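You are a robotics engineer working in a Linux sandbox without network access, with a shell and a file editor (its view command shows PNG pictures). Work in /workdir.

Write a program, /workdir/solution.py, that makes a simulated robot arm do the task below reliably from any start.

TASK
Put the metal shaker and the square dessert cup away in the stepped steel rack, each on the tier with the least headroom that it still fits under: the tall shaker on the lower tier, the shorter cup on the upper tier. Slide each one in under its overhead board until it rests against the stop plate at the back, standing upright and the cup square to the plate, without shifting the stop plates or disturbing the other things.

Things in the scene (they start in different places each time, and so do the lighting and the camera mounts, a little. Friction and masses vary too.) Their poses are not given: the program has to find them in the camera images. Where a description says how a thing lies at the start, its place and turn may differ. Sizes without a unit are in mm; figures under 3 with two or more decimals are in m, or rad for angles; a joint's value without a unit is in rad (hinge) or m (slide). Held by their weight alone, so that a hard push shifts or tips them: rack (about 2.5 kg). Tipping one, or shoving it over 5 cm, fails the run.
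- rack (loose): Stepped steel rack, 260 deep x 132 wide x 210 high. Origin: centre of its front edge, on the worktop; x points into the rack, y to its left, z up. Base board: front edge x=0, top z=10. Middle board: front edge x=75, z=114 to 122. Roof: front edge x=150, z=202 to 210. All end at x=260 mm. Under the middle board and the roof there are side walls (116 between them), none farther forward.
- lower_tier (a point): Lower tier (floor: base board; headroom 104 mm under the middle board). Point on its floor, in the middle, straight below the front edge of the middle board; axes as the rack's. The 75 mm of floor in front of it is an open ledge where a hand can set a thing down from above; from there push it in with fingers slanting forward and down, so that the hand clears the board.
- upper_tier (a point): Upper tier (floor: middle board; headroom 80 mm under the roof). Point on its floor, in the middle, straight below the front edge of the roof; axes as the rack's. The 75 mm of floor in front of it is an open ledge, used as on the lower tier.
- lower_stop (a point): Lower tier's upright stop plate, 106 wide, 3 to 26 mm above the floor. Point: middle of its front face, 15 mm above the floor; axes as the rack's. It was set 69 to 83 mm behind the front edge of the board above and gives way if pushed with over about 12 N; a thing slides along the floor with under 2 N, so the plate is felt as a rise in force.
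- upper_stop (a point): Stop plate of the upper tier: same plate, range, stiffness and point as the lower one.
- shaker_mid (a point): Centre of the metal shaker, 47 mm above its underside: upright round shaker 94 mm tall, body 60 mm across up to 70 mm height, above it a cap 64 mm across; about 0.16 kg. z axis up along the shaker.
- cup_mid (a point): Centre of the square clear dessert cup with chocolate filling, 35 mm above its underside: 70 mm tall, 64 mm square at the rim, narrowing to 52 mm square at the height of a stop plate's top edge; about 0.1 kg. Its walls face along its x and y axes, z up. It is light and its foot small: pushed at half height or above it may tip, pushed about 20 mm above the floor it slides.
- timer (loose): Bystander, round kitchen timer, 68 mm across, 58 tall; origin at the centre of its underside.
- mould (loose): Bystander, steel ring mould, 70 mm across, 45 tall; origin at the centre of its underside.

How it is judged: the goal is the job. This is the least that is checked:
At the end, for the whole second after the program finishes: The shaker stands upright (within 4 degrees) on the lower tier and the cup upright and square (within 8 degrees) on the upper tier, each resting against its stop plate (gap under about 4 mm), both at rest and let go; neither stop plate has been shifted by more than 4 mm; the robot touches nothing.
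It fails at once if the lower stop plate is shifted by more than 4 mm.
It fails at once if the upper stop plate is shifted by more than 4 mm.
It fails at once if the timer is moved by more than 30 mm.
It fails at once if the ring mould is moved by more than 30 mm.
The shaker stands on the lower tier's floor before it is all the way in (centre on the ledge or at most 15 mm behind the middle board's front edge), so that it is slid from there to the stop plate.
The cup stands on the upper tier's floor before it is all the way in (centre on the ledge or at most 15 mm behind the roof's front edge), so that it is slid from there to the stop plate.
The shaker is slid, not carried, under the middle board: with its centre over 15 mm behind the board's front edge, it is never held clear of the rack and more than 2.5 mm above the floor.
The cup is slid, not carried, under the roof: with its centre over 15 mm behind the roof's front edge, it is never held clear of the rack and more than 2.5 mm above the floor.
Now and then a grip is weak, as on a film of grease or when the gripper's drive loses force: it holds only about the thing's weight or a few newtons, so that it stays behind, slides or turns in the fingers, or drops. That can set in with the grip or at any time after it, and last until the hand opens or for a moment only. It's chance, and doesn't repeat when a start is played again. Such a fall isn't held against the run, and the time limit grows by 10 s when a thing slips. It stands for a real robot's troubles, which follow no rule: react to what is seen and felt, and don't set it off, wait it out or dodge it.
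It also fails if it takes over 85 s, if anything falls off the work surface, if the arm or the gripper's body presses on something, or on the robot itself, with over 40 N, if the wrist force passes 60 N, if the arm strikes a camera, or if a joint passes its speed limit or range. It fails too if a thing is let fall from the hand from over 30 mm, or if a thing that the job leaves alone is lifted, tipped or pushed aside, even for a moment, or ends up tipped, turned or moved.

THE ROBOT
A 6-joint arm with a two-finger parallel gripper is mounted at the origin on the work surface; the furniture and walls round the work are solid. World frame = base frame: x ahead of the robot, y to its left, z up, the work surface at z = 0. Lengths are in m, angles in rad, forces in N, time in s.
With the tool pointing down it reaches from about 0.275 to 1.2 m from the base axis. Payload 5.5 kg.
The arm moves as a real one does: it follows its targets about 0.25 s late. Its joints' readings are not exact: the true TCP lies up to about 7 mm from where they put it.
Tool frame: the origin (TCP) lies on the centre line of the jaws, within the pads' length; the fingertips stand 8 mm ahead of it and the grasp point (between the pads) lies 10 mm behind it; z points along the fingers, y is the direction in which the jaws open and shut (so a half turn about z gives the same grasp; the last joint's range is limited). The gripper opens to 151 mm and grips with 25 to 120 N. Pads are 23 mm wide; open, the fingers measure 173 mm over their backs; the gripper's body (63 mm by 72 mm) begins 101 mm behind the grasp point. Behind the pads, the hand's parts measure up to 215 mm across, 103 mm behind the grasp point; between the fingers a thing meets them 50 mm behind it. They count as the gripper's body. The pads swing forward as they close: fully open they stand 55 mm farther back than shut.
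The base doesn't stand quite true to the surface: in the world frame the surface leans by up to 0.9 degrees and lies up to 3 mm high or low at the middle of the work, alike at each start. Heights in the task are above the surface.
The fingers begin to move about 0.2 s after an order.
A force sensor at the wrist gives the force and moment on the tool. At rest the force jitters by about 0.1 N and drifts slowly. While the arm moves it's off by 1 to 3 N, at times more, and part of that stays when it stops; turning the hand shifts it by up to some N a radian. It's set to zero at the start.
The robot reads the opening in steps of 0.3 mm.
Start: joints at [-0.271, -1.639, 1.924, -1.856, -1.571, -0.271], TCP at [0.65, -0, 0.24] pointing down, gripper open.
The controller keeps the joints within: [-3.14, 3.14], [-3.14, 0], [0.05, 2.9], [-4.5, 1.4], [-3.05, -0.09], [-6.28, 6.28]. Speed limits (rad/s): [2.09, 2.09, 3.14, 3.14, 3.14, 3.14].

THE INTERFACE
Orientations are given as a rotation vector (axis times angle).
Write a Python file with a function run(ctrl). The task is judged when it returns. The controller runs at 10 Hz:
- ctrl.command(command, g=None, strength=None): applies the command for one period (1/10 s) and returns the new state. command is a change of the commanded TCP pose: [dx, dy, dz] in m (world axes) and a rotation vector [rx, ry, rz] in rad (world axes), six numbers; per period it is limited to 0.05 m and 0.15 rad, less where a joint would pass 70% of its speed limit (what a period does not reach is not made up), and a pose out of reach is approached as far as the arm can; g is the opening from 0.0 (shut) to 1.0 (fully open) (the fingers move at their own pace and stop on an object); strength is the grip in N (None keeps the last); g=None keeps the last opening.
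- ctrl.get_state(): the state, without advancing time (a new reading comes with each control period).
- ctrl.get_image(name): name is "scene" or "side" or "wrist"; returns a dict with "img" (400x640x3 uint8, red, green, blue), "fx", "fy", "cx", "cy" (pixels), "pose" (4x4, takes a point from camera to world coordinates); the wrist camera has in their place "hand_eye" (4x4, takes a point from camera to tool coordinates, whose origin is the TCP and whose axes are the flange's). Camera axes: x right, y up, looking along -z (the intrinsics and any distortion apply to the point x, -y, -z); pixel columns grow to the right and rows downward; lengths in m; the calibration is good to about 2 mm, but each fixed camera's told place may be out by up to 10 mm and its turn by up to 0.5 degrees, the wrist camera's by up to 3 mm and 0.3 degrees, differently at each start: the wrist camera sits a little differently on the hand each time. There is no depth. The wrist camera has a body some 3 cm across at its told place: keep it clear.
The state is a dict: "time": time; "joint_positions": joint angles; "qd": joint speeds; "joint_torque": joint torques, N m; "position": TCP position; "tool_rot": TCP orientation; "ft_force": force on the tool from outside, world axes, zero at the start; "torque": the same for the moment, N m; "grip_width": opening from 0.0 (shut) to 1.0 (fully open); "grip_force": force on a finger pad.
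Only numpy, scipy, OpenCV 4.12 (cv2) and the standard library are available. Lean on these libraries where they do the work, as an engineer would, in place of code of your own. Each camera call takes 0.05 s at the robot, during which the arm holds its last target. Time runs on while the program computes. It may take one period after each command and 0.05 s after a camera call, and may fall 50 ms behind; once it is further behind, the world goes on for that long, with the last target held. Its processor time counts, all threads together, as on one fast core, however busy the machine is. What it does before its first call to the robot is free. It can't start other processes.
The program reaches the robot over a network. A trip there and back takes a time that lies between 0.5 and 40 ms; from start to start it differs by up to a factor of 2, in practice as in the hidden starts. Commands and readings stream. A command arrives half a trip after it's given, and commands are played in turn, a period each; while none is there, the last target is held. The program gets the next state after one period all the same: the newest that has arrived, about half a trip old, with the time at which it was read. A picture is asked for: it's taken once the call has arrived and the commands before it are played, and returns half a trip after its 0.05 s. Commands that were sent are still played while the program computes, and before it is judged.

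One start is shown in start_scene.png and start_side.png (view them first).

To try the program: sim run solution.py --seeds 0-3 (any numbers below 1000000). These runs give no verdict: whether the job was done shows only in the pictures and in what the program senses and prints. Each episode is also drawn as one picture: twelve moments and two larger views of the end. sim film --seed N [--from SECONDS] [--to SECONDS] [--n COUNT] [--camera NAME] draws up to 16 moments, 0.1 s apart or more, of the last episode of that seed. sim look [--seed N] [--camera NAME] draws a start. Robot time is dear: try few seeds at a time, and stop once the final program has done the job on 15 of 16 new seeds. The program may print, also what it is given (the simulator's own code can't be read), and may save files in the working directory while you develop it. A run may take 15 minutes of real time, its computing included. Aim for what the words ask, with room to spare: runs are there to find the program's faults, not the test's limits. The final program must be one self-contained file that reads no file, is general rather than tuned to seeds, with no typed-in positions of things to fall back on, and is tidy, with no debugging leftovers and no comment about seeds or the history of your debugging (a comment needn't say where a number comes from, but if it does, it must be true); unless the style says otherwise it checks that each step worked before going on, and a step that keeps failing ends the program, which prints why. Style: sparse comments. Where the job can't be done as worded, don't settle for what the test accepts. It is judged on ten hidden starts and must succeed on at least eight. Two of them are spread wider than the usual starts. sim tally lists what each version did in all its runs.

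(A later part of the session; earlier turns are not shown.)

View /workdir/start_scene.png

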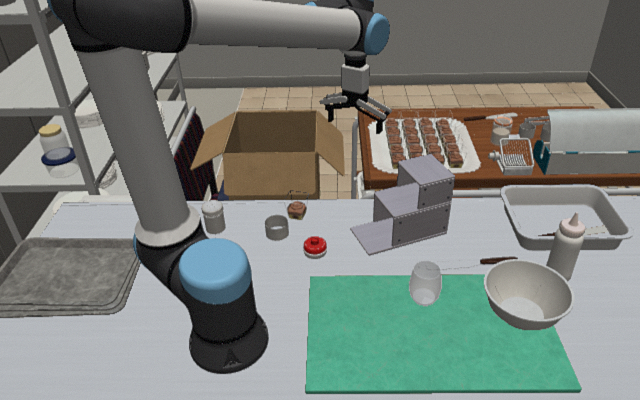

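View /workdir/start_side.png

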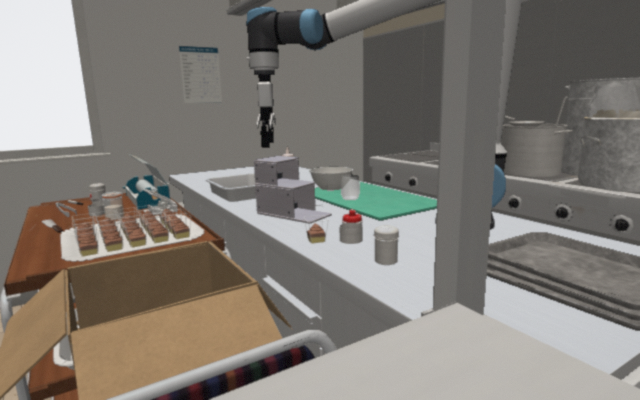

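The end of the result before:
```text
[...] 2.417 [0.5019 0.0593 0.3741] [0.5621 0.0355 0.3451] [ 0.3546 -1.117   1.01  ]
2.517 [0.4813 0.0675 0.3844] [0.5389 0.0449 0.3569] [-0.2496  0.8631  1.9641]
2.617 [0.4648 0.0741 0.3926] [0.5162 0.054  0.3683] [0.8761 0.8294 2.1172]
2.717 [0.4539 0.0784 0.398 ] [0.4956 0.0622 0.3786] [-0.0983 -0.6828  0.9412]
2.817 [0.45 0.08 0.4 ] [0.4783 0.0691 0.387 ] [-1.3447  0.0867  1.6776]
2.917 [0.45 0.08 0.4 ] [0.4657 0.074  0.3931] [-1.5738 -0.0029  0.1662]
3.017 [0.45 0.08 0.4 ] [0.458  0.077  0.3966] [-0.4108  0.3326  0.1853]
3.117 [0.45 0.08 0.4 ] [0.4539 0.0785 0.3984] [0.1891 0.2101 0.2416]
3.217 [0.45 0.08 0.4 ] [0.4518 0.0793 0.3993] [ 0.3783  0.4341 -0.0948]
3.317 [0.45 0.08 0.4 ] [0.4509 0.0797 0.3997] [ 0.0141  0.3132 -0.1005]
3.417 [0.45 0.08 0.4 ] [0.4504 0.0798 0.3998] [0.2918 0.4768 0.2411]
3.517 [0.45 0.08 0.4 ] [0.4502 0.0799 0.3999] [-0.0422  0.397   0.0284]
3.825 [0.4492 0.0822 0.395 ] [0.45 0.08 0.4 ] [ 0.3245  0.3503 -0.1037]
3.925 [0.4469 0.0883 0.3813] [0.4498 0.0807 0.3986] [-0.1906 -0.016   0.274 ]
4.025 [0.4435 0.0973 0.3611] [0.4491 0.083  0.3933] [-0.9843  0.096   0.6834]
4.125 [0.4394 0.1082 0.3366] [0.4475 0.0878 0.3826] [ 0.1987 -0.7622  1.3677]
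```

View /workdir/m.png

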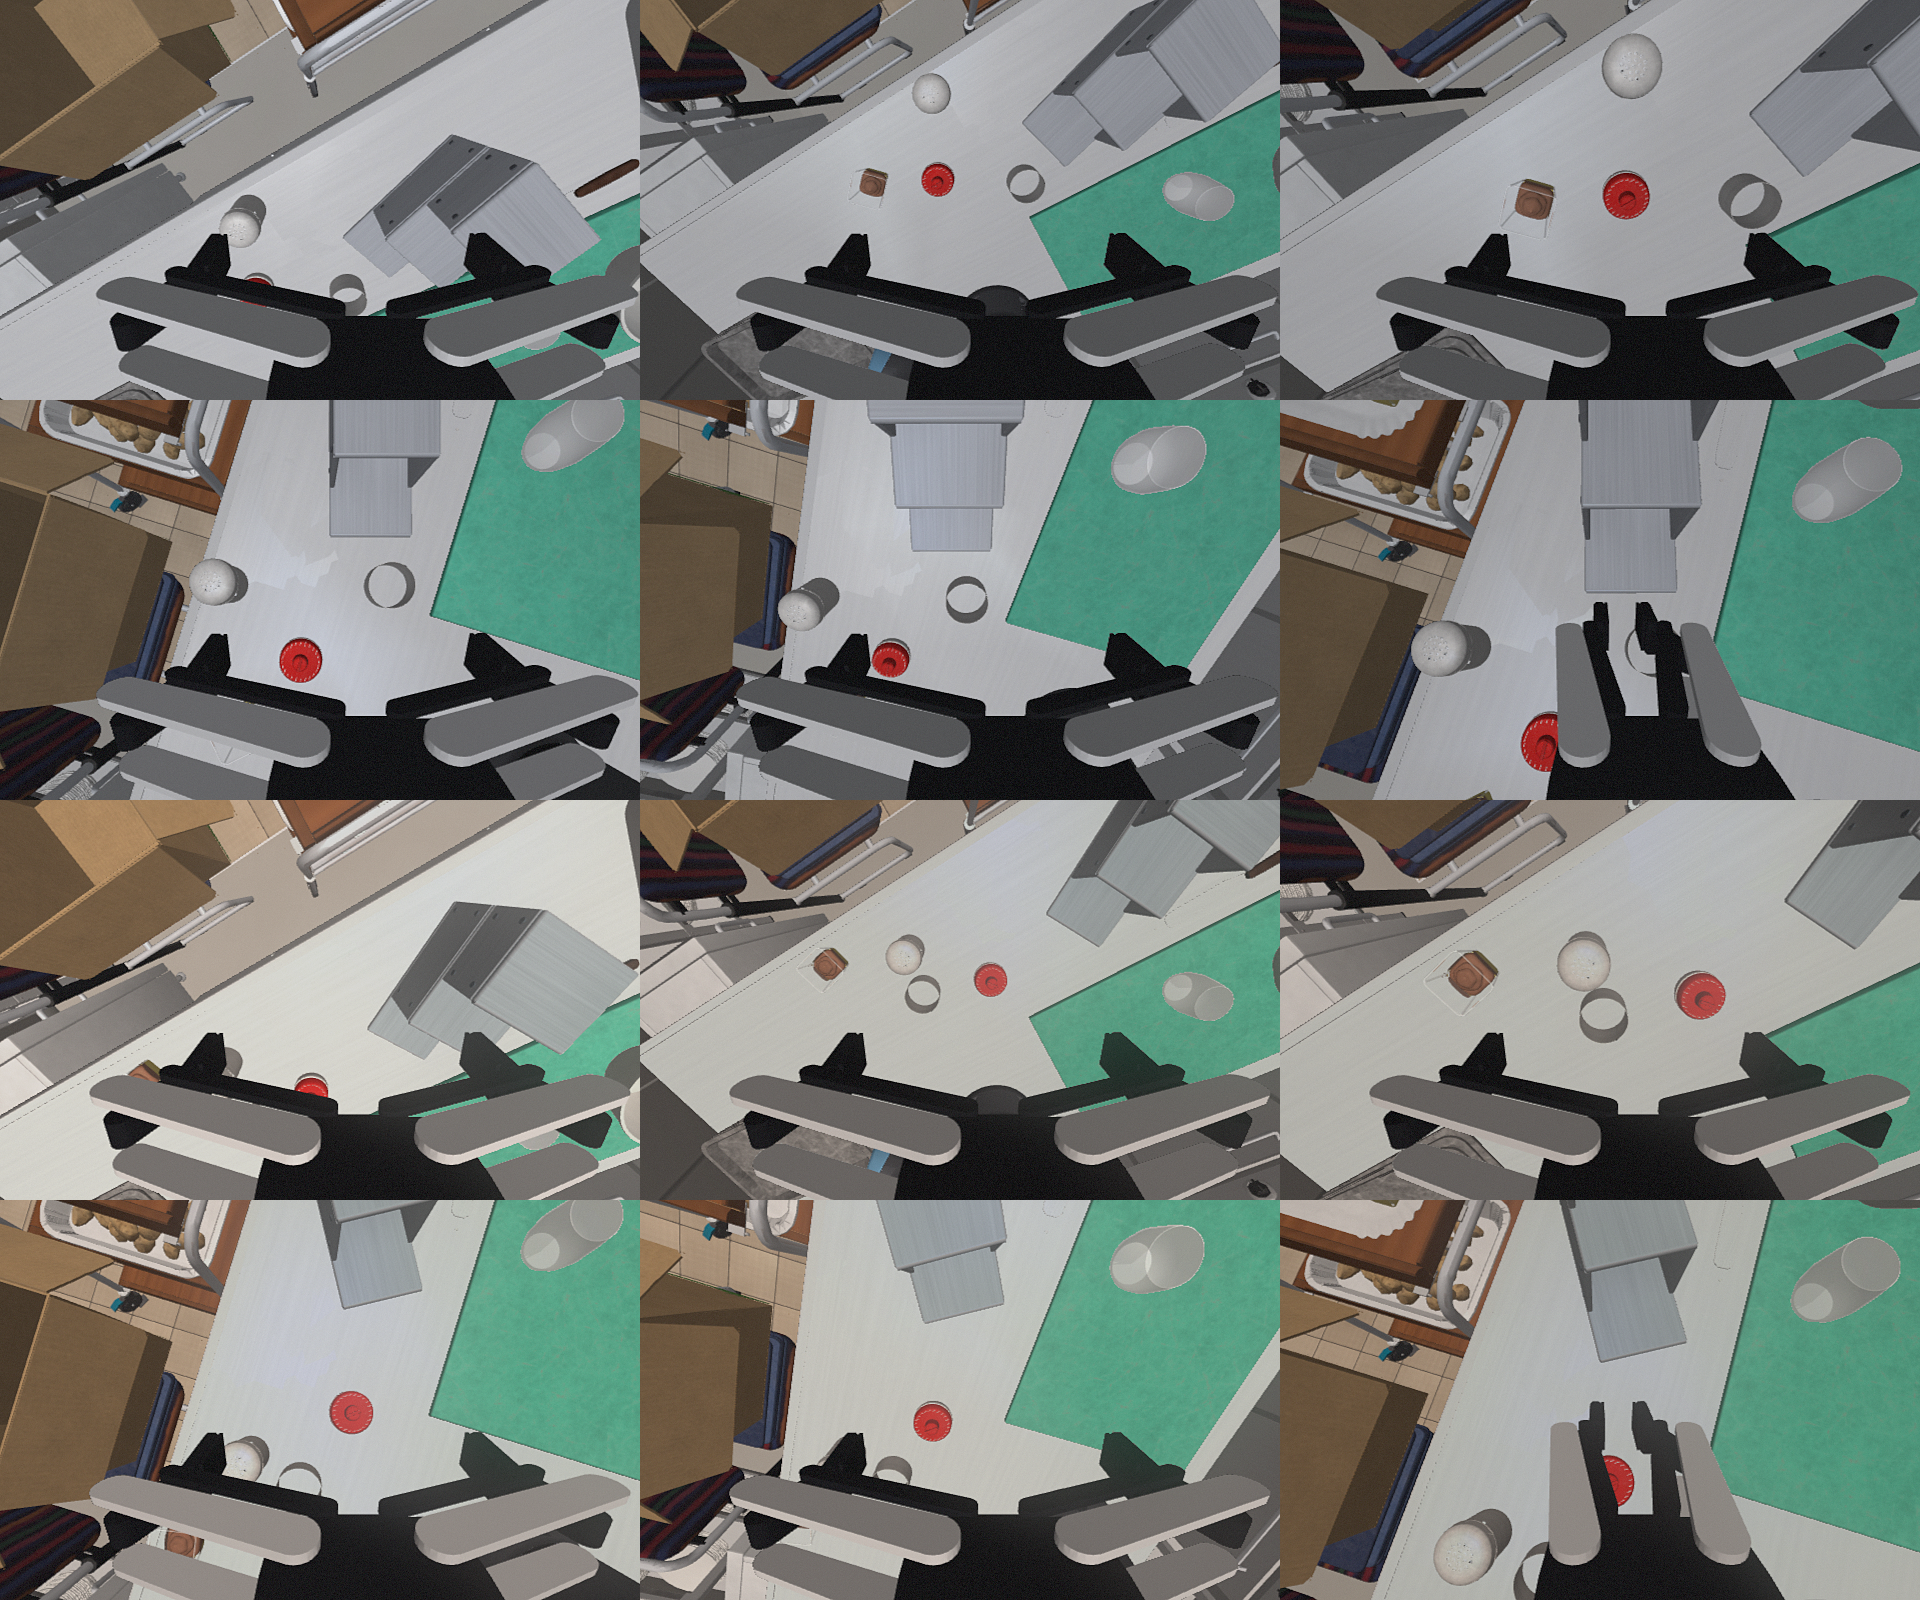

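```bash
cd /workdir; python3 -c "
import cv2,numpy as np,pickle
a=pickle.load(open('d/p1_16132.pkl','rb'))[1];b=pickle.load(open('d/p1_9205.pkl','rb'))[1]
def c(v,k,x,y,s=8,w=80):
    im=v[1][k]['img'][y-w//2:y+w//2,x-w//2:x+w//2,::-1]
    return cv2.resize(im,(480,480),interpolation=cv2.INTER_CUBIC)
r1=[c(a[3],'wrist',250,205),c(b[3],'wrist',188,178),c(a[2],'wrist',230,186,w=60),c(b[2],'wrist',186,166,w=60)]
r2=[c(a[3],'wrist',352,66,w=90),c(a[6],'wrist',170,248,w=100),c(b[6],'wrist',190,348,w=100),c(a[0],'wrist',236,238,w=90)]
r3=[c(a[6],'wrist',340,230,w=90),c(a[3],'wrist',210,255),c(a[3],'wrist',490,255),c(a[6],'side',315,150,w=180)]
cv2.imwrite('m.png',np.vstack([np.hstack(r) for r in (r1,r2,r3)]))
cv2.imwrite('m2.png',np.vstack([np.hstack([v[1][k]['img'][:,:,::-1] for v in a[4:7]]) for k in ('scene','side')]))
"
```

View /workdir/m.png

View /workdir/m2.png

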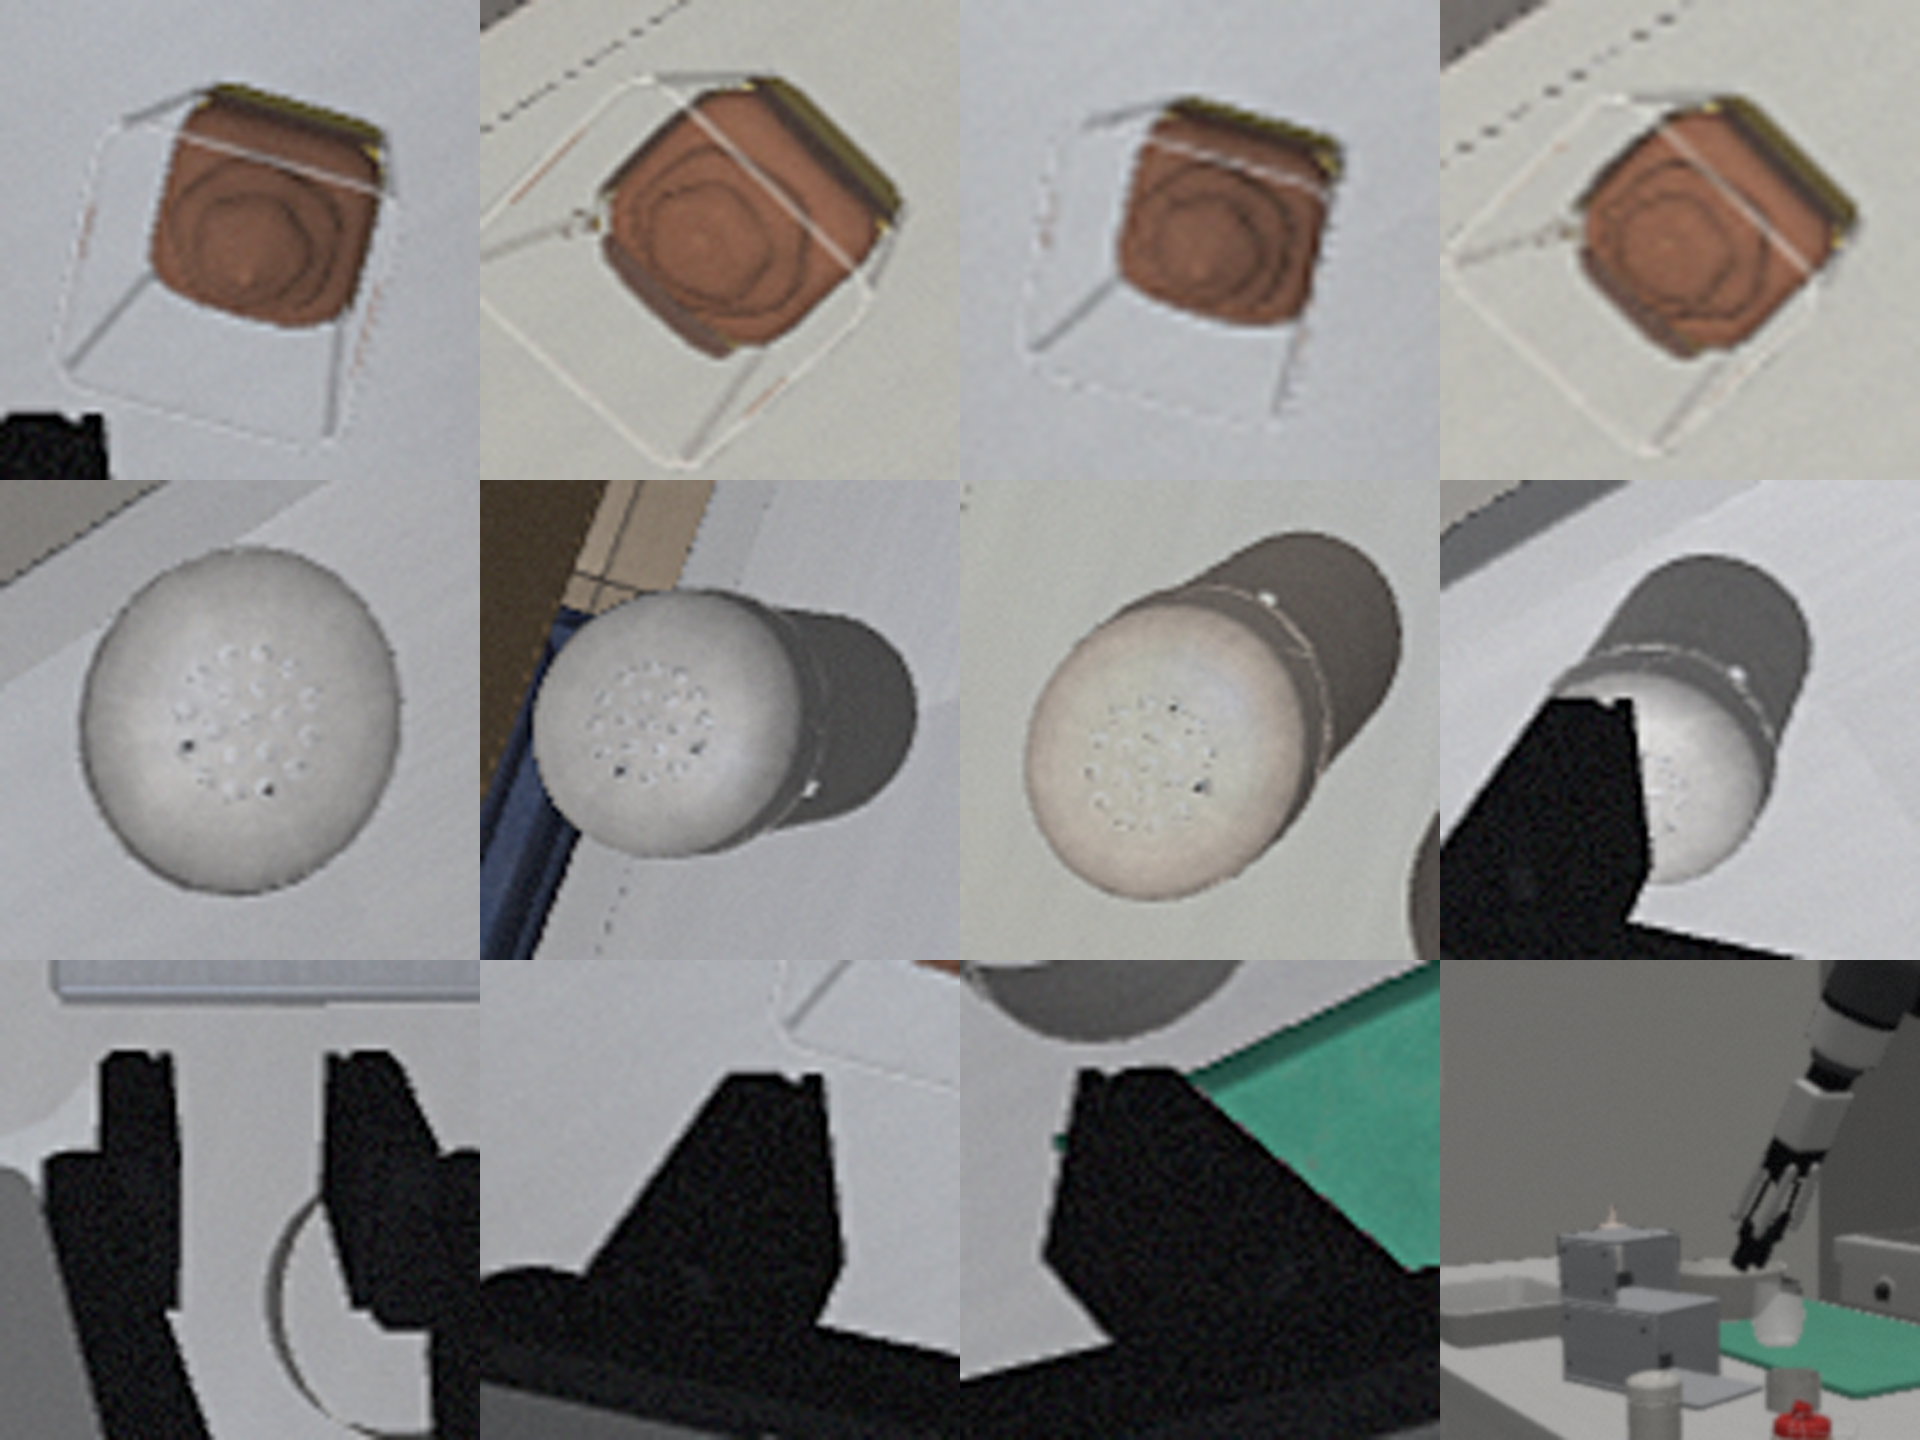

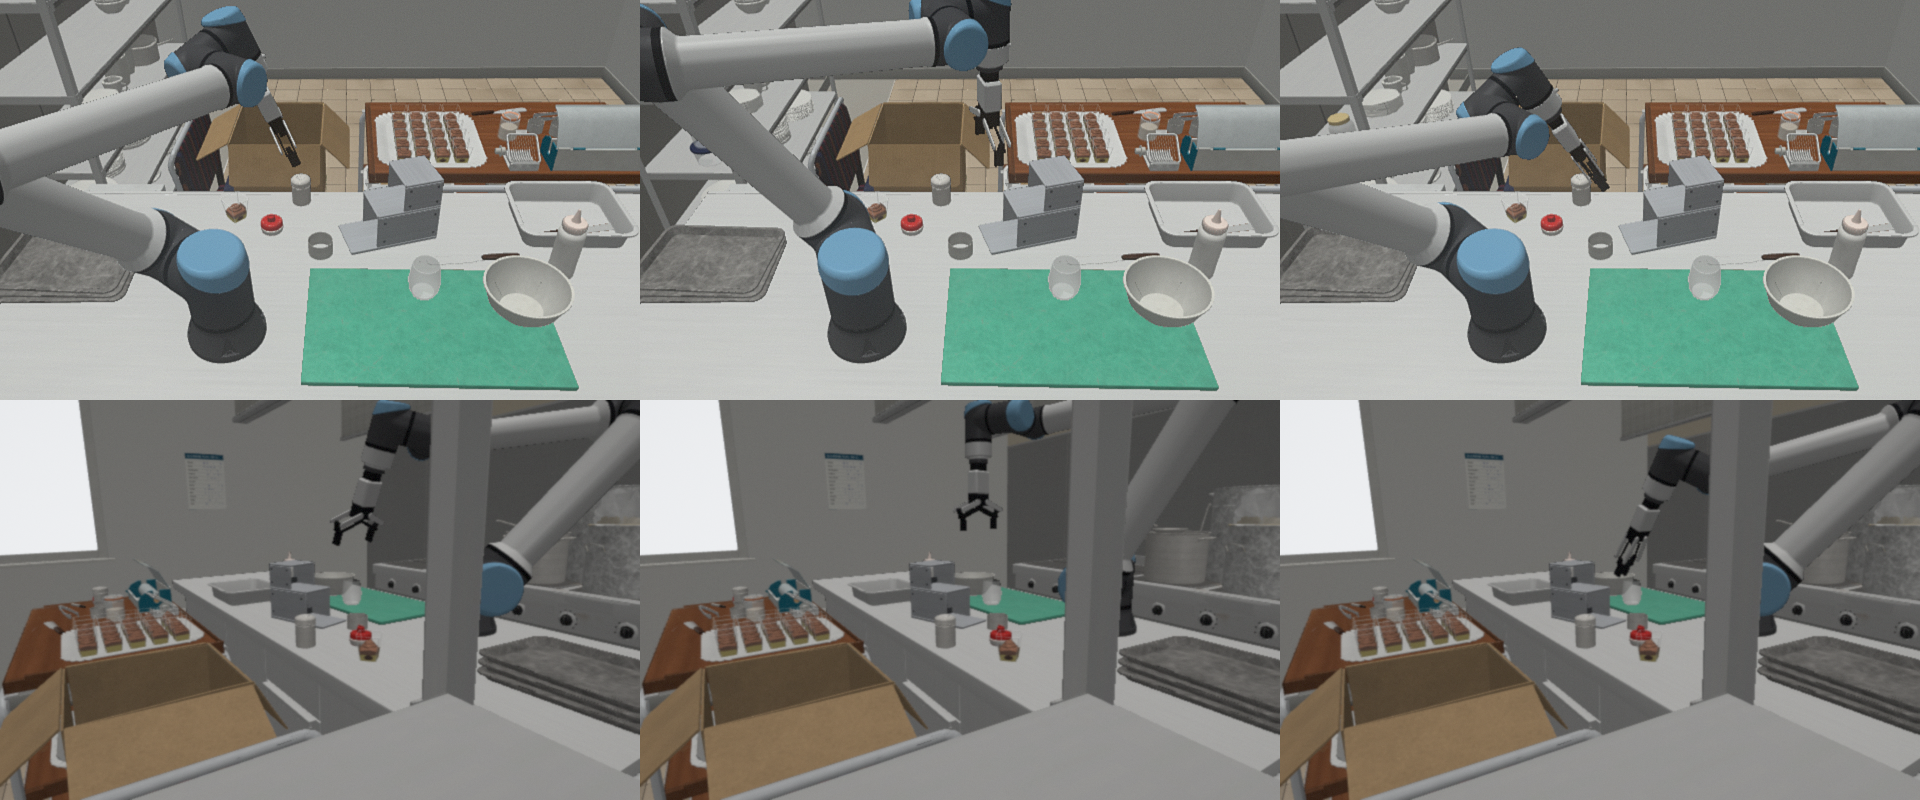

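```bash
cd /workdir; cat > vis.py <<'E'
import cv2
import numpy as np
from scipy.spatial.transform import Rotation as Rot

cv2.setNumThreads(1)
MM = 1e-3
DEG = np.pi / 180
JAW = 151 * MM


# ---------------------------------------------------------------- geometry

def pose(xyz, rot=None):
    T = np.eye(4)
    T[:3, 3] = xyz
    if rot is not None:
        T[:3, :3] = rot
    return T


def turn(axis, angle):
    return Rot.from_euler(axis, angle).as_matrix()


def apply(T, pts):
    return np.asarray(pts) @ T[:3, :3].T + T[:3, 3]


def yaw_of(T):
    return np.arctan2(T[1, 0], T[0, 0])


def wrap(angle, period=2 * np.pi):
    return (angle + period / 2) % period - period / 2


def ring(radius, z, n=32):
    a = np.arange(n) * 2 * np.pi / n
    return np.c_[radius * np.cos(a), radius * np.sin(a), np.full(n, z)] * MM


def square(side, z, cut):
    h, c = side / 2, side / 2 - cut
    xy = [(h, c), (c, h), (-c, h), (-h, c), (-h, -c), (-c, -h), (c, -h), (h, -c)]
    return np.c_[xy, np.full(8, z)] * MM


def box(xs, ys, zs):
    return np.array([(x, y, z) for x in xs for y in ys for z in zs], float)


def along(starts, ends, step):
    """Evenly spaced points on line segments, with their unit tangents."""
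    d = ends - starts
    length = np.linalg.norm(d, axis=1)
    reach = np.cumsum(length)
    s = np.arange(step / 2, reach[-1], step)
    i = np.searchsorted(reach, s)
    tangent = d[i] / length[i, None]
    return ends[i] - tangent * (reach[i] - s)[:, None], tangent


def pad_setback(width):
    """How far the linkage draws the pads back at this opening."""
    link = 79.4 * MM
    return link - np.sqrt(link ** 2 - (width / 2) ** 2)


def hand_parts(width):
    """Convex pieces of the gripper, in tool coordinates."""
    w, b = width / 2 / MM, pad_setback(width) / MM
    parts = [box((-32, 32), (-40, 40), (-200, -111))]
    for s in (-1, 1):
        parts.append(box((-11.5, 11.5), (s * w, s * (w + 11)), (8 - b, -45 - b)))
        parts.append(np.r_[box((-12, 12), (s * w, s * (w + 20)), (-22 - b,)),
                           box((-22, 22), (s * w, s * (w + 32)), (-42 - b, -66 - b)),
                           box((-22, 22), (0, s * 36), (-135,))])
    return [p * MM for p in parts]


# ---------------------------------------------------------------- shapes (origin: underside)

def rack_edges():
    profile = [(0, 0), (0, 10), (75, 10), (75, 122), (150, 122), (150, 210), (260, 210), (260, 0), (0, 0)]
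    lines = [((x, -66, z), (x, 66, z)) for x, z in [(0, 0), (0, 10), (75, 122), (150, 210), (260, 210)]]
    for s in (-1, 1):
        lines += [((a[0], 66 * s, a[1]), (b[0], 66 * s, b[1])) for a, b in zip(profile, profile[1:])]
        lines += [((x, 58 * s, z), (260, 58 * s, z)) for x, z in [(75, 10), (150, 122)]]
    lines = np.array(lines) * MM
    return along(lines[:, 0], lines[:, 1], 9 * MM)


RACK_EDGES = rack_edges()
RACK_BOXES = np.array(
    [((0, -66, 0), (260, 66, 10)), ((75, -66, 114), (260, 66, 122)), ((150, -66, 202), (260, 66, 210)),
     ((75, 58, 0), (260, 66, 122)), ((75, -66, 0), (260, -58, 122)),
     ((150, 58, 114), (260, 66, 210)), ((150, -66, 114), (260, -58, 210))]) * MM

# Convex pieces from the top down; a piece hides the outline of those listed after it.
SHAPES = {
    'shaker': [np.r_[ring(32, 70), ring(32, 80), ring(28, 87), ring(18, 92), ring(4, 94)],
               np.r_[ring(30, 0), ring(30, 70)]],
    'cup': [np.r_[square(44, 1, 3), square(50, 24, 4), square(48, 30, 8), ring(9, 43, 8)]],
    'timer': [np.r_[ring(33, 0), ring(34, 30), ring(29, 42), ring(11, 58)]],
    'mould': [ring(35, 45), np.r_[ring(35, 0), ring(35, 44)]],
}


def behind_rack(rack, eye, pts):
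    """Which points the rack hides from the eye."""
    to_rack = np.linalg.inv(rack)
    p = apply(to_rack, pts)[:, None]
    d = apply(to_rack, eye) - p + 1e-9
    t0, t1 = (RACK_BOXES[:, 0] + 0.4 * MM - p) / d, (RACK_BOXES[:, 1] - 0.4 * MM - p) / d
    return (np.maximum(np.minimum(t0, t1).max(2), 0) < np.maximum(t0, t1).min(2)).any(1)


# ---------------------------------------------------------------- vision

class View:
    """A wrist picture, where it was taken, and which pixels the hand leaves free."""

    def __init__(self, shot, tool, hand_eye, width):
        self.tool = tool
        self.cam = tool @ hand_eye
        self.eye = self.cam[:3, 3]
        self.f = np.array([shot['fx'], -shot['fy']])
        self.c = np.array([shot['cx'], shot['cy']])
        self.rgb = cv2.GaussianBlur(shot['img'].astype(np.float32), (0, 0), 0.7)
        self.free = np.zeros(self.rgb.shape[:2], np.uint8)
        self.free[4:-4, 4:-4] = 1
        for part in hand_parts(width):
            self.block(apply(tool, part))

    def project(self, pts):
        p = (pts - self.eye) @ self.cam[:3, :3]
        return self.c + self.f * p[..., :2] / np.maximum(-p[..., 2:], 0.02)

    def block(self, pts):
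        hull = cv2.convexHull(self.project(pts).astype(np.int32))
        cv2.fillConvexPoly(self.free, hull, 0)
        cv2.polylines(self.free, [hull], True, 0, 9)

    def sees(self, pts):
        u, v = np.rint(self.project(pts)).astype(int).T
        h, w = self.free.shape
        return self.free[v.clip(0, h - 1), u.clip(0, w - 1)] > 0

    def sample(self, uv, image=None):
        return cv2.remap(self.rgb if image is None else image, uv.astype(np.float32), None,
                         cv2.INTER_LINEAR, borderMode=cv2.BORDER_REPLICATE)


def outline(name, T, view, rack=None):
    """Visible edge points of a thing at pose T, with tangents, in the world."""
    if name == 'rack':
        pts, tan, rack = apply(T, RACK_EDGES[0]), RACK_EDGES[1] @ T[:3, :3].T, T
    else:
        found, hulls = [], []
        for piece in SHAPES[name]:
            corners = apply(T, piece)
            uv = view.project(corners).astype(np.float32)
            order = cv2.convexHull(uv, returnPoints=False).ravel()
            p, t = along(corners[order], corners[np.roll(order, -1)], 4 * MM)
            for hull in hulls:
                out = [cv2.pointPolygonTest(hull, q, True) < -1.5 for q in view.project(p).tolist()]
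                p, t = p[np.array(out, bool)], t[np.array(out, bool)]
            found.append(np.c_[p, t])
            hulls.append(uv[order])
        pts, tan = np.hsplit(np.concatenate(found), 2)
    keep = view.sees(pts)
    if rack is not None:
        keep &= ~behind_rack(rack, view.eye, pts)
    return pts[keep], tan[keep]


def brownness(rgb):
    return (rgb[..., 0] - rgb[..., 2]) / (rgb.sum(-1) + 30)


def find_edges(name, view, pts, tan, reach):
    """Normal, offset (px) and strength of the picture edge next to each model point."""
    uv = view.project(pts)
    t = view.project(pts + tan * MM) - uv
    t /= np.linalg.norm(t, axis=1, keepdims=True) + 1e-9
    n = t[:, ::-1] * [1, -1]
    steps = np.arange(-reach - 1, reach + 1.1, 0.5)
    line = uv[:, None] + n[:, None] * steps[:, None]
    profile = sum(view.sample(line + k * t[:, None]) for k in (-1.5, 0, 1.5)) / 3
    if name == 'cup':
        level = 300 * brownness(profile)[..., None]
    else:
        level = profile
    slope = np.sqrt(((level[:, 2:] - level[:, :-2]) ** 2).mean(2))
    mid, before, after = slope[:, 1:-1], slope[:, :-2], slope[:, 2:]
    at = steps[2:-2]
    merit = np.sqrt(mid) * ((mid >= before) & (mid >= after)) * np.exp(-(at / reach) ** 2)
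    rows, k = np.arange(len(pts)), merit.argmax(1)
    a, b, c = before[rows, k], mid[rows, k], after[rows, k]
    offset = at[k] + 0.25 * np.clip((c - a) / (2 * b - a - c + 1e-6), -1, 1)
    return n, offset, np.clip((b - 1.5) / 4, 0, 1) * (merit[rows, k] > 0)


def fit(name, T0, views, spread, rack=None, reaches=(7, 5, 3, 2, 2)):
    """Refine a pose on picture edges. spread: its uncertainty (xyz, rotation) in its own axes.
    Returns the pose and the share of its outline that the pictures bear out."""
    spread = np.array(spread) + 1e-7
    x, T = np.zeros(6), T0
    for reach in reaches:
        rows = []
        for view in views:
            pts, tan = outline(name, T, view, rack)
            if len(pts) == 0:
                continue
            n, offset, strength = find_edges(name, view, pts, tan, reach)
            moved = view.project(pts[:, None] + MM * T[:3, :3].T) - view.project(pts)[:, None]
            shift = np.einsum('pkc,pc->pk', moved, n) / MM
            rows.append(np.c_[shift, np.cross((pts - T[:3, 3]) @ T[:3, :3], shift), offset, strength])
        if sum(map(len, rows)) < 12:
            return T0, 0.0
        rows = np.concatenate(rows)
        J, offset, strength = rows[:, :6], rows[:, 6], rows[:, 7]
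        dx = np.zeros(6)
        for _ in range(4):
            weight = strength / (1 + ((offset - J @ dx) / (0.35 * reach)) ** 2) ** 2 / 4
            dx = np.linalg.solve(J.T * weight @ J + np.diag(spread ** -2.0),
                                 J.T * weight @ offset - x / spread ** 2)
        x += dx
        T = T0 @ pose(x[:3], Rot.from_rotvec(x[3:]).as_matrix())
    return T, float(np.mean(strength * np.exp(-((offset - J @ dx) / 1.3) ** 2)))


CELL = 4 * MM
GRID = np.stack(np.meshgrid(np.arange(0.1, 0.9, CELL), np.arange(-0.55, 0.6, CELL)), -1)
IN_REACH = np.abs(np.linalg.norm(GRID, axis=2) - 0.48) < 0.23


def plan_view(view, z):
    """The picture redrawn on the level plane at height z, and where it is valid."""
    corners = GRID[[0, 0, -1, -1], [0, -1, 0, -1]]
    p = (np.c_[corners, np.full(4, z)] - view.eye) @ view.cam[:3, :3]
    uvw = np.c_[view.f * p[:, :2] - view.c * p[:, 2:], -p[:, 2]]
    h, w = GRID.shape[:2]
    H = np.c_[(uvw[1] - uvw[0]) / (w - 1), (uvw[2] - uvw[0]) / (h - 1), uvw[0]]
    return [cv2.warpPerspective(im, H, (w, h), flags=cv2.INTER_LINEAR | cv2.WARP_INVERSE_MAP)
            for im in (view.rgb, view.free)]


def edge_field(views, z):
    """Edge strength on a level plane as a double-angle vector, averaged over the views."""
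    total, count = 0, 0
    for view in views:
        rgb, free = plan_view(view, z)
        grey = cv2.cvtColor(rgb, cv2.COLOR_RGB2GRAY)
        g = cv2.Sobel(grey, -1, 1, 0) + 1j * cv2.Sobel(grey, -1, 0, 1)
        free = cv2.erode(free, None)
        total, count = total + free * g ** 2 / (np.abs(g) ** 2 + 20 ** 2), count + free
    field = total / np.maximum(count, 1.5)
    return field.real.astype(np.float32), field.imag.astype(np.float32)


def vote(field, pts, tan):
    """For each grid cell, how well the edge field agrees with an outline placed there."""
    cells = np.rint(pts[:, :2] / CELL).astype(int)
    r = np.abs(cells).max()
    h, w = GRID.shape[:2]
    padded = [cv2.copyMakeBorder(f, r, r, r, r, cv2.BORDER_CONSTANT) for f in field]
    score = np.zeros((h, w), np.float32)
    for (i, j), (tx, ty) in zip(cells + r, tan[:, :2]):
        for f, k in zip(padded, (ty * ty - tx * tx, -2 * tx * ty)):
            score = cv2.scaleAdd(f[j:j + h, i:i + w], float(k), score)
    return score / len(pts)


def peaks(score, count):
    top = IN_REACH & (score >= cv2.dilate(score, np.ones((11, 11), np.uint8)))
    order = np.argsort(-score[top])[:count]
    return GRID[top][order], score[top][order]


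def find_rack(views):
    tops = [(10, 0, 75), (122, 75, 150), (210, 150, 260)]
    fields = [[cv2.blur(f, (3, 3)) for f in edge_field(views, z * MM)] for z, _, _ in tops]
    guesses = []
    for yaw in np.arange(-100, 101, 6) * DEG:
        score = 0
        for field, (_, x0, x1) in zip(fields, tops):
            path = np.array([(x1, -66, 0), (x0, -66, 0), (x0, 66, 0), (x1, 66, 0)]) * MM @ turn('z', yaw).T
            score = score + vote(field, *along(path[:-1], path[1:], 22 * MM))
        (xy,), (value,) = peaks(score, 1)
        guesses.append((value, pose([*xy, 0], turn('z', yaw))))
    guesses.sort(key=lambda g: -g[0])
    spread = [15 * MM, 15 * MM, 4 * MM, 0.7 * DEG, 0.7 * DEG, 5 * DEG]
    return max((fit('rack', T, views, spread) for _, T in guesses[:3]), key=lambda r: r[1])


def colour_peaks(name, views, count):
    """Spots of the timer's red or the filling's brown that are ringed by plain worktop."""
    total, seen = 0, 0
    for view in views:
        rgb, free = plan_view(view, 30 * MM)
        red = (rgb[..., 0] - rgb[..., 1]) / (rgb.sum(-1) + 30) > 0.22
        brown = brownness(rgb) > 0.09
        hit = (red if name == 'timer' else brown & ~red).astype(np.float32) * free
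        any_colour = (red | brown).astype(np.float32) * free
        core = cv2.blur(hit, (11, 11))
        around = cv2.blur(any_colour, (23, 23)) * 23 ** 2 - cv2.blur(any_colour, (17, 17)) * 17 ** 2
        total = total + core - 2 * around / (23 ** 2 - 17 ** 2)
        seen = seen + cv2.blur(free.astype(np.float32), (11, 11))
    return peaks(cv2.GaussianBlur(total / np.maximum(seen, 1), (0, 0), 1.5), count)


def ring_peaks(name, views, count):
    radius, z = {'shaker': (31.5, 80), 'mould': (35, 45)}[name]
    score = 0
    for r, height in ((radius, z), (30 if name == 'shaker' else 35, 0)):
        pts = ring(r, 0, 24)
        score = score + vote(edge_field(views, height * MM), pts, np.cross([0, 0, 1], pts) / (r * MM))
    return peaks(score, count)
E
cat > t1.py <<'E'
from vis import *
import pickle,time,sys
np.set_printoptions(precision=4,suppress=True)
def mk(s,sh): return View(sh,pose(s['position'],Rot.from_rotvec(s['tool_rot']).as_matrix()),sh['hand_eye'],s['grip_width']*JAW)
def draw(v,things,rack,sc=2):
    im=cv2.resize(np.clip(v.rgb*(0.7+0.3*v.free[...,None]),0,255).astype('u1')[:,:,::-1],None,fx=sc,fy=sc,interpolation=cv2.INTER_CUBIC)
    for n,T in things:
        for u in v.project(outline(n,T,v,rack)[0]): cv2.circle(im,tuple(np.rint((u+.5)*sc-.5).astype(int)),1,(0,255,255) if n!='rack' else (0,0,255),-1)
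    return im
if __name__=='__main__':
  out=[]
  for f in ['p1_16132','p1_9205']:
    log,vs=pickle.load(open(f'd/{f}.pkl','rb'))
    V=[mk(s,i['wrist']) for s,i in vs]
    t=time.process_time(); rack,sc=find_rack([V[0],V[2],V[3]]); print('t',time.process_time()-t)
    pr=lambda T,s:print('  ',T[:3,3]*1e3,Rot.from_matrix(T[:3,:3]).as_euler('xyz',degrees=True),round(s,2))
    pr(rack,sc)
    for v in V: pr(*fit('rack',rack,[v],[.01,.01,.01,.01,.01,.02]))
    th=[('rack',rack)]
    for n in ['timer','cup','shaker','mould']:
        t=time.process_time()
        xy,sc=(colour_peaks if n in('timer','cup') else ring_peaks)(n,V[2:4],4)
        print(n,sc); res=[]
        for p in xy:
            r=max((fit(n,pose([*p,0],turn('z',y)),V[2:4],[.01,.01,.003,0,0,.3*(n=='cup')],rack) for y in ((0,.52,1.05) if n=='cup' else (0,))),key=lambda r:r[1]); pr(*r); res.append(r)
        print('t',time.process_time()-t)
        th.append((n,res[0][0]))
    out.append(np.vstack([draw(V[i],th,rack,1.5) for i in (0,3,6)]))
  cv2.imwrite('m.png',np.hstack(out))
E
python3 t1.py
```

View /workdir/m.png

```text
t 0.18619869999999994
   [436.0067 -79.4027   0.0944] [ -0.0542  -0.0028 -42.7569] 0.78
   [435.7731 -79.6929   2.2095] [ -0.3307   0.2301 -42.7766] 0.96
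   [435.7199 -79.1187   2.5294] [ -0.1374   0.2649 -42.733 ] 0.93
   [433.6787 -75.8858   2.0348] [  0.1069   0.1523 -42.6421] 0.73
   [435.8818 -79.3691  -0.3143] [ -0.1146  -0.0041 -42.8854] 0.78
   [436.654  -74.0903   3.2973] [  0.0215  -0.1617 -42.7981] 0.75
   [436.4826 -75.3454   5.2883] [ -0.0137   0.013  -42.9356] 0.75
   [436.2035 -75.0713   2.9996] [  0.0525  -0.113  -42.6408] 0.68
timer [0.8156 0.     0.     0.    ]
   [366.5227 137.7214   1.0391] [-0.  0.  0.] 0.81
   [488.  46.   0.] [0. 0. 0.] 0.0
   [536.  46.   0.] [0. 0. 0.] 0.0
   [531.9454  45.9552   0.0001] [ 0.  0. -0.] 0.0
t 0.050107157999999874
cup [0.8193 0.0877 0.     0.    ]
   [358.176  271.659   -0.4863] [-0.     0.    71.645] 0.73
   [668.5815  67.9317  -0.0072] [-0.      0.     29.6194] 0.13
   [488.  46.   0.] [0. 0. 0.] 0.0
   [536.  46.   0.] [0. 0. 0.] 0.0
t 0.12617941100000007
shaker [1.6322 0.9038 0.8426 0.7111]
   [534.6822 142.6706   1.0957] [-0. -0.  0.] 0.81
   [380.5075 136.4786  -0.6613] [0. 0. 0.] 0.37
   [368.6363 -33.6156  -0.3306] [-0. -0. -0.] 0.46
   [353.5332 277.1011  -0.2319] [0. 0. 0.] 0.4
t 0.07477158900000003
mould [1.7954 1.5788 1.5421 0.8855]
   [359.5629 -41.6807   2.0886] [ 0. -0. -0.] 0.92
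   [371.7647 140.4696  -1.225 ] [ 0. -0.  0.] 0.43
   [533.5403 145.9071   0.1515] [-0.  0.  0.] 0.65
   [350.5216 280.9257   0.0679] [0. 0. 0.] 0.41
t 0.06845285700000003
t 0.18528331899999984
   [ 465.1874 -133.7545    0.359 ] [ -0.0412   0.0543 -29.4923] 0.79
   [ 465.0586 -133.4507    2.4999] [ -0.2537   0.1949 -29.4723] 0.95
   [ 464.833  -133.1421    2.4348] [ -0.1186   0.2673 -29.4304] 0.9
   [ 462.3024 -131.465     0.6843] [  0.1604   0.1995 -29.373 ] 0.75
   [ 462.4934 -133.815    -1.859 ] [ -0.0713   0.0567 -29.5702] 0.7
   [ 468.339  -132.19     -2.8044] [ -0.1295  -0.0979 -29.4325] 0.6
   [ 465.8889 -130.4085    4.6418] [ -0.0402   0.0565 -29.4607] 0.68
   [ 468.7854 -131.1166    2.2063] [  0.0747   0.0068 -29.5534] 0.84
timer [0.7114 0.     0.     0.    ]
   [366.0674  29.5604   0.7533] [-0.  0. -0.] 0.84
   [245.973  147.5372  -0.3   ] [-0.  0.  0.] 0.06
   [280.4065 144.5018   0.245 ] [-0. -0.  0.] 0.09
   [219.9969 145.9975   0.0001] [0. 0. 0.] 0.0
t 0.048657452000000045
cup [0.8439 0.1058 0.0725 0.    ]
   [399.1306 357.7464  -0.0314] [-0.     -0.     40.7565] 0.82
   [654.5075 203.9057  -0.158 ] [ 0.     -0.      5.3698] 0.18
   [665.4727  64.2682  -0.0312] [ 0.   -0.    2.88] 0.15
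   [240. 146.   0.] [0. 0. 0.] 0.0
t 0.09604886800000001
shaker [1.1933 1.1504 0.8256 0.7001]
   [346.8931 168.0241  -0.6687] [ 0. -0.  0.] 0.53
   [425.3606 197.1059   1.0007] [-0. -0.  0.] 0.75
   [398.4017 358.2662  -0.5198] [ 0.  0. -0.] 0.38
   [367.0992  33.2707   0.1234] [-0.  0.  0.] 0.41
t 0.06504583899999994
mould [1.7289 1.4732 1.3489 0.9679]
   [335.925  170.3923   0.9061] [ 0. -0.  0.] 0.95
   [415.8258 197.9025   0.8807] [0. 0. 0.] 0.63
   [371.4489  35.1328  -1.5172] [ 0. -0. -0.] 0.45
   [390.0939 366.5857   0.3324] [-0.  0.  0.] 0.44
t 0.06977165899999971
```

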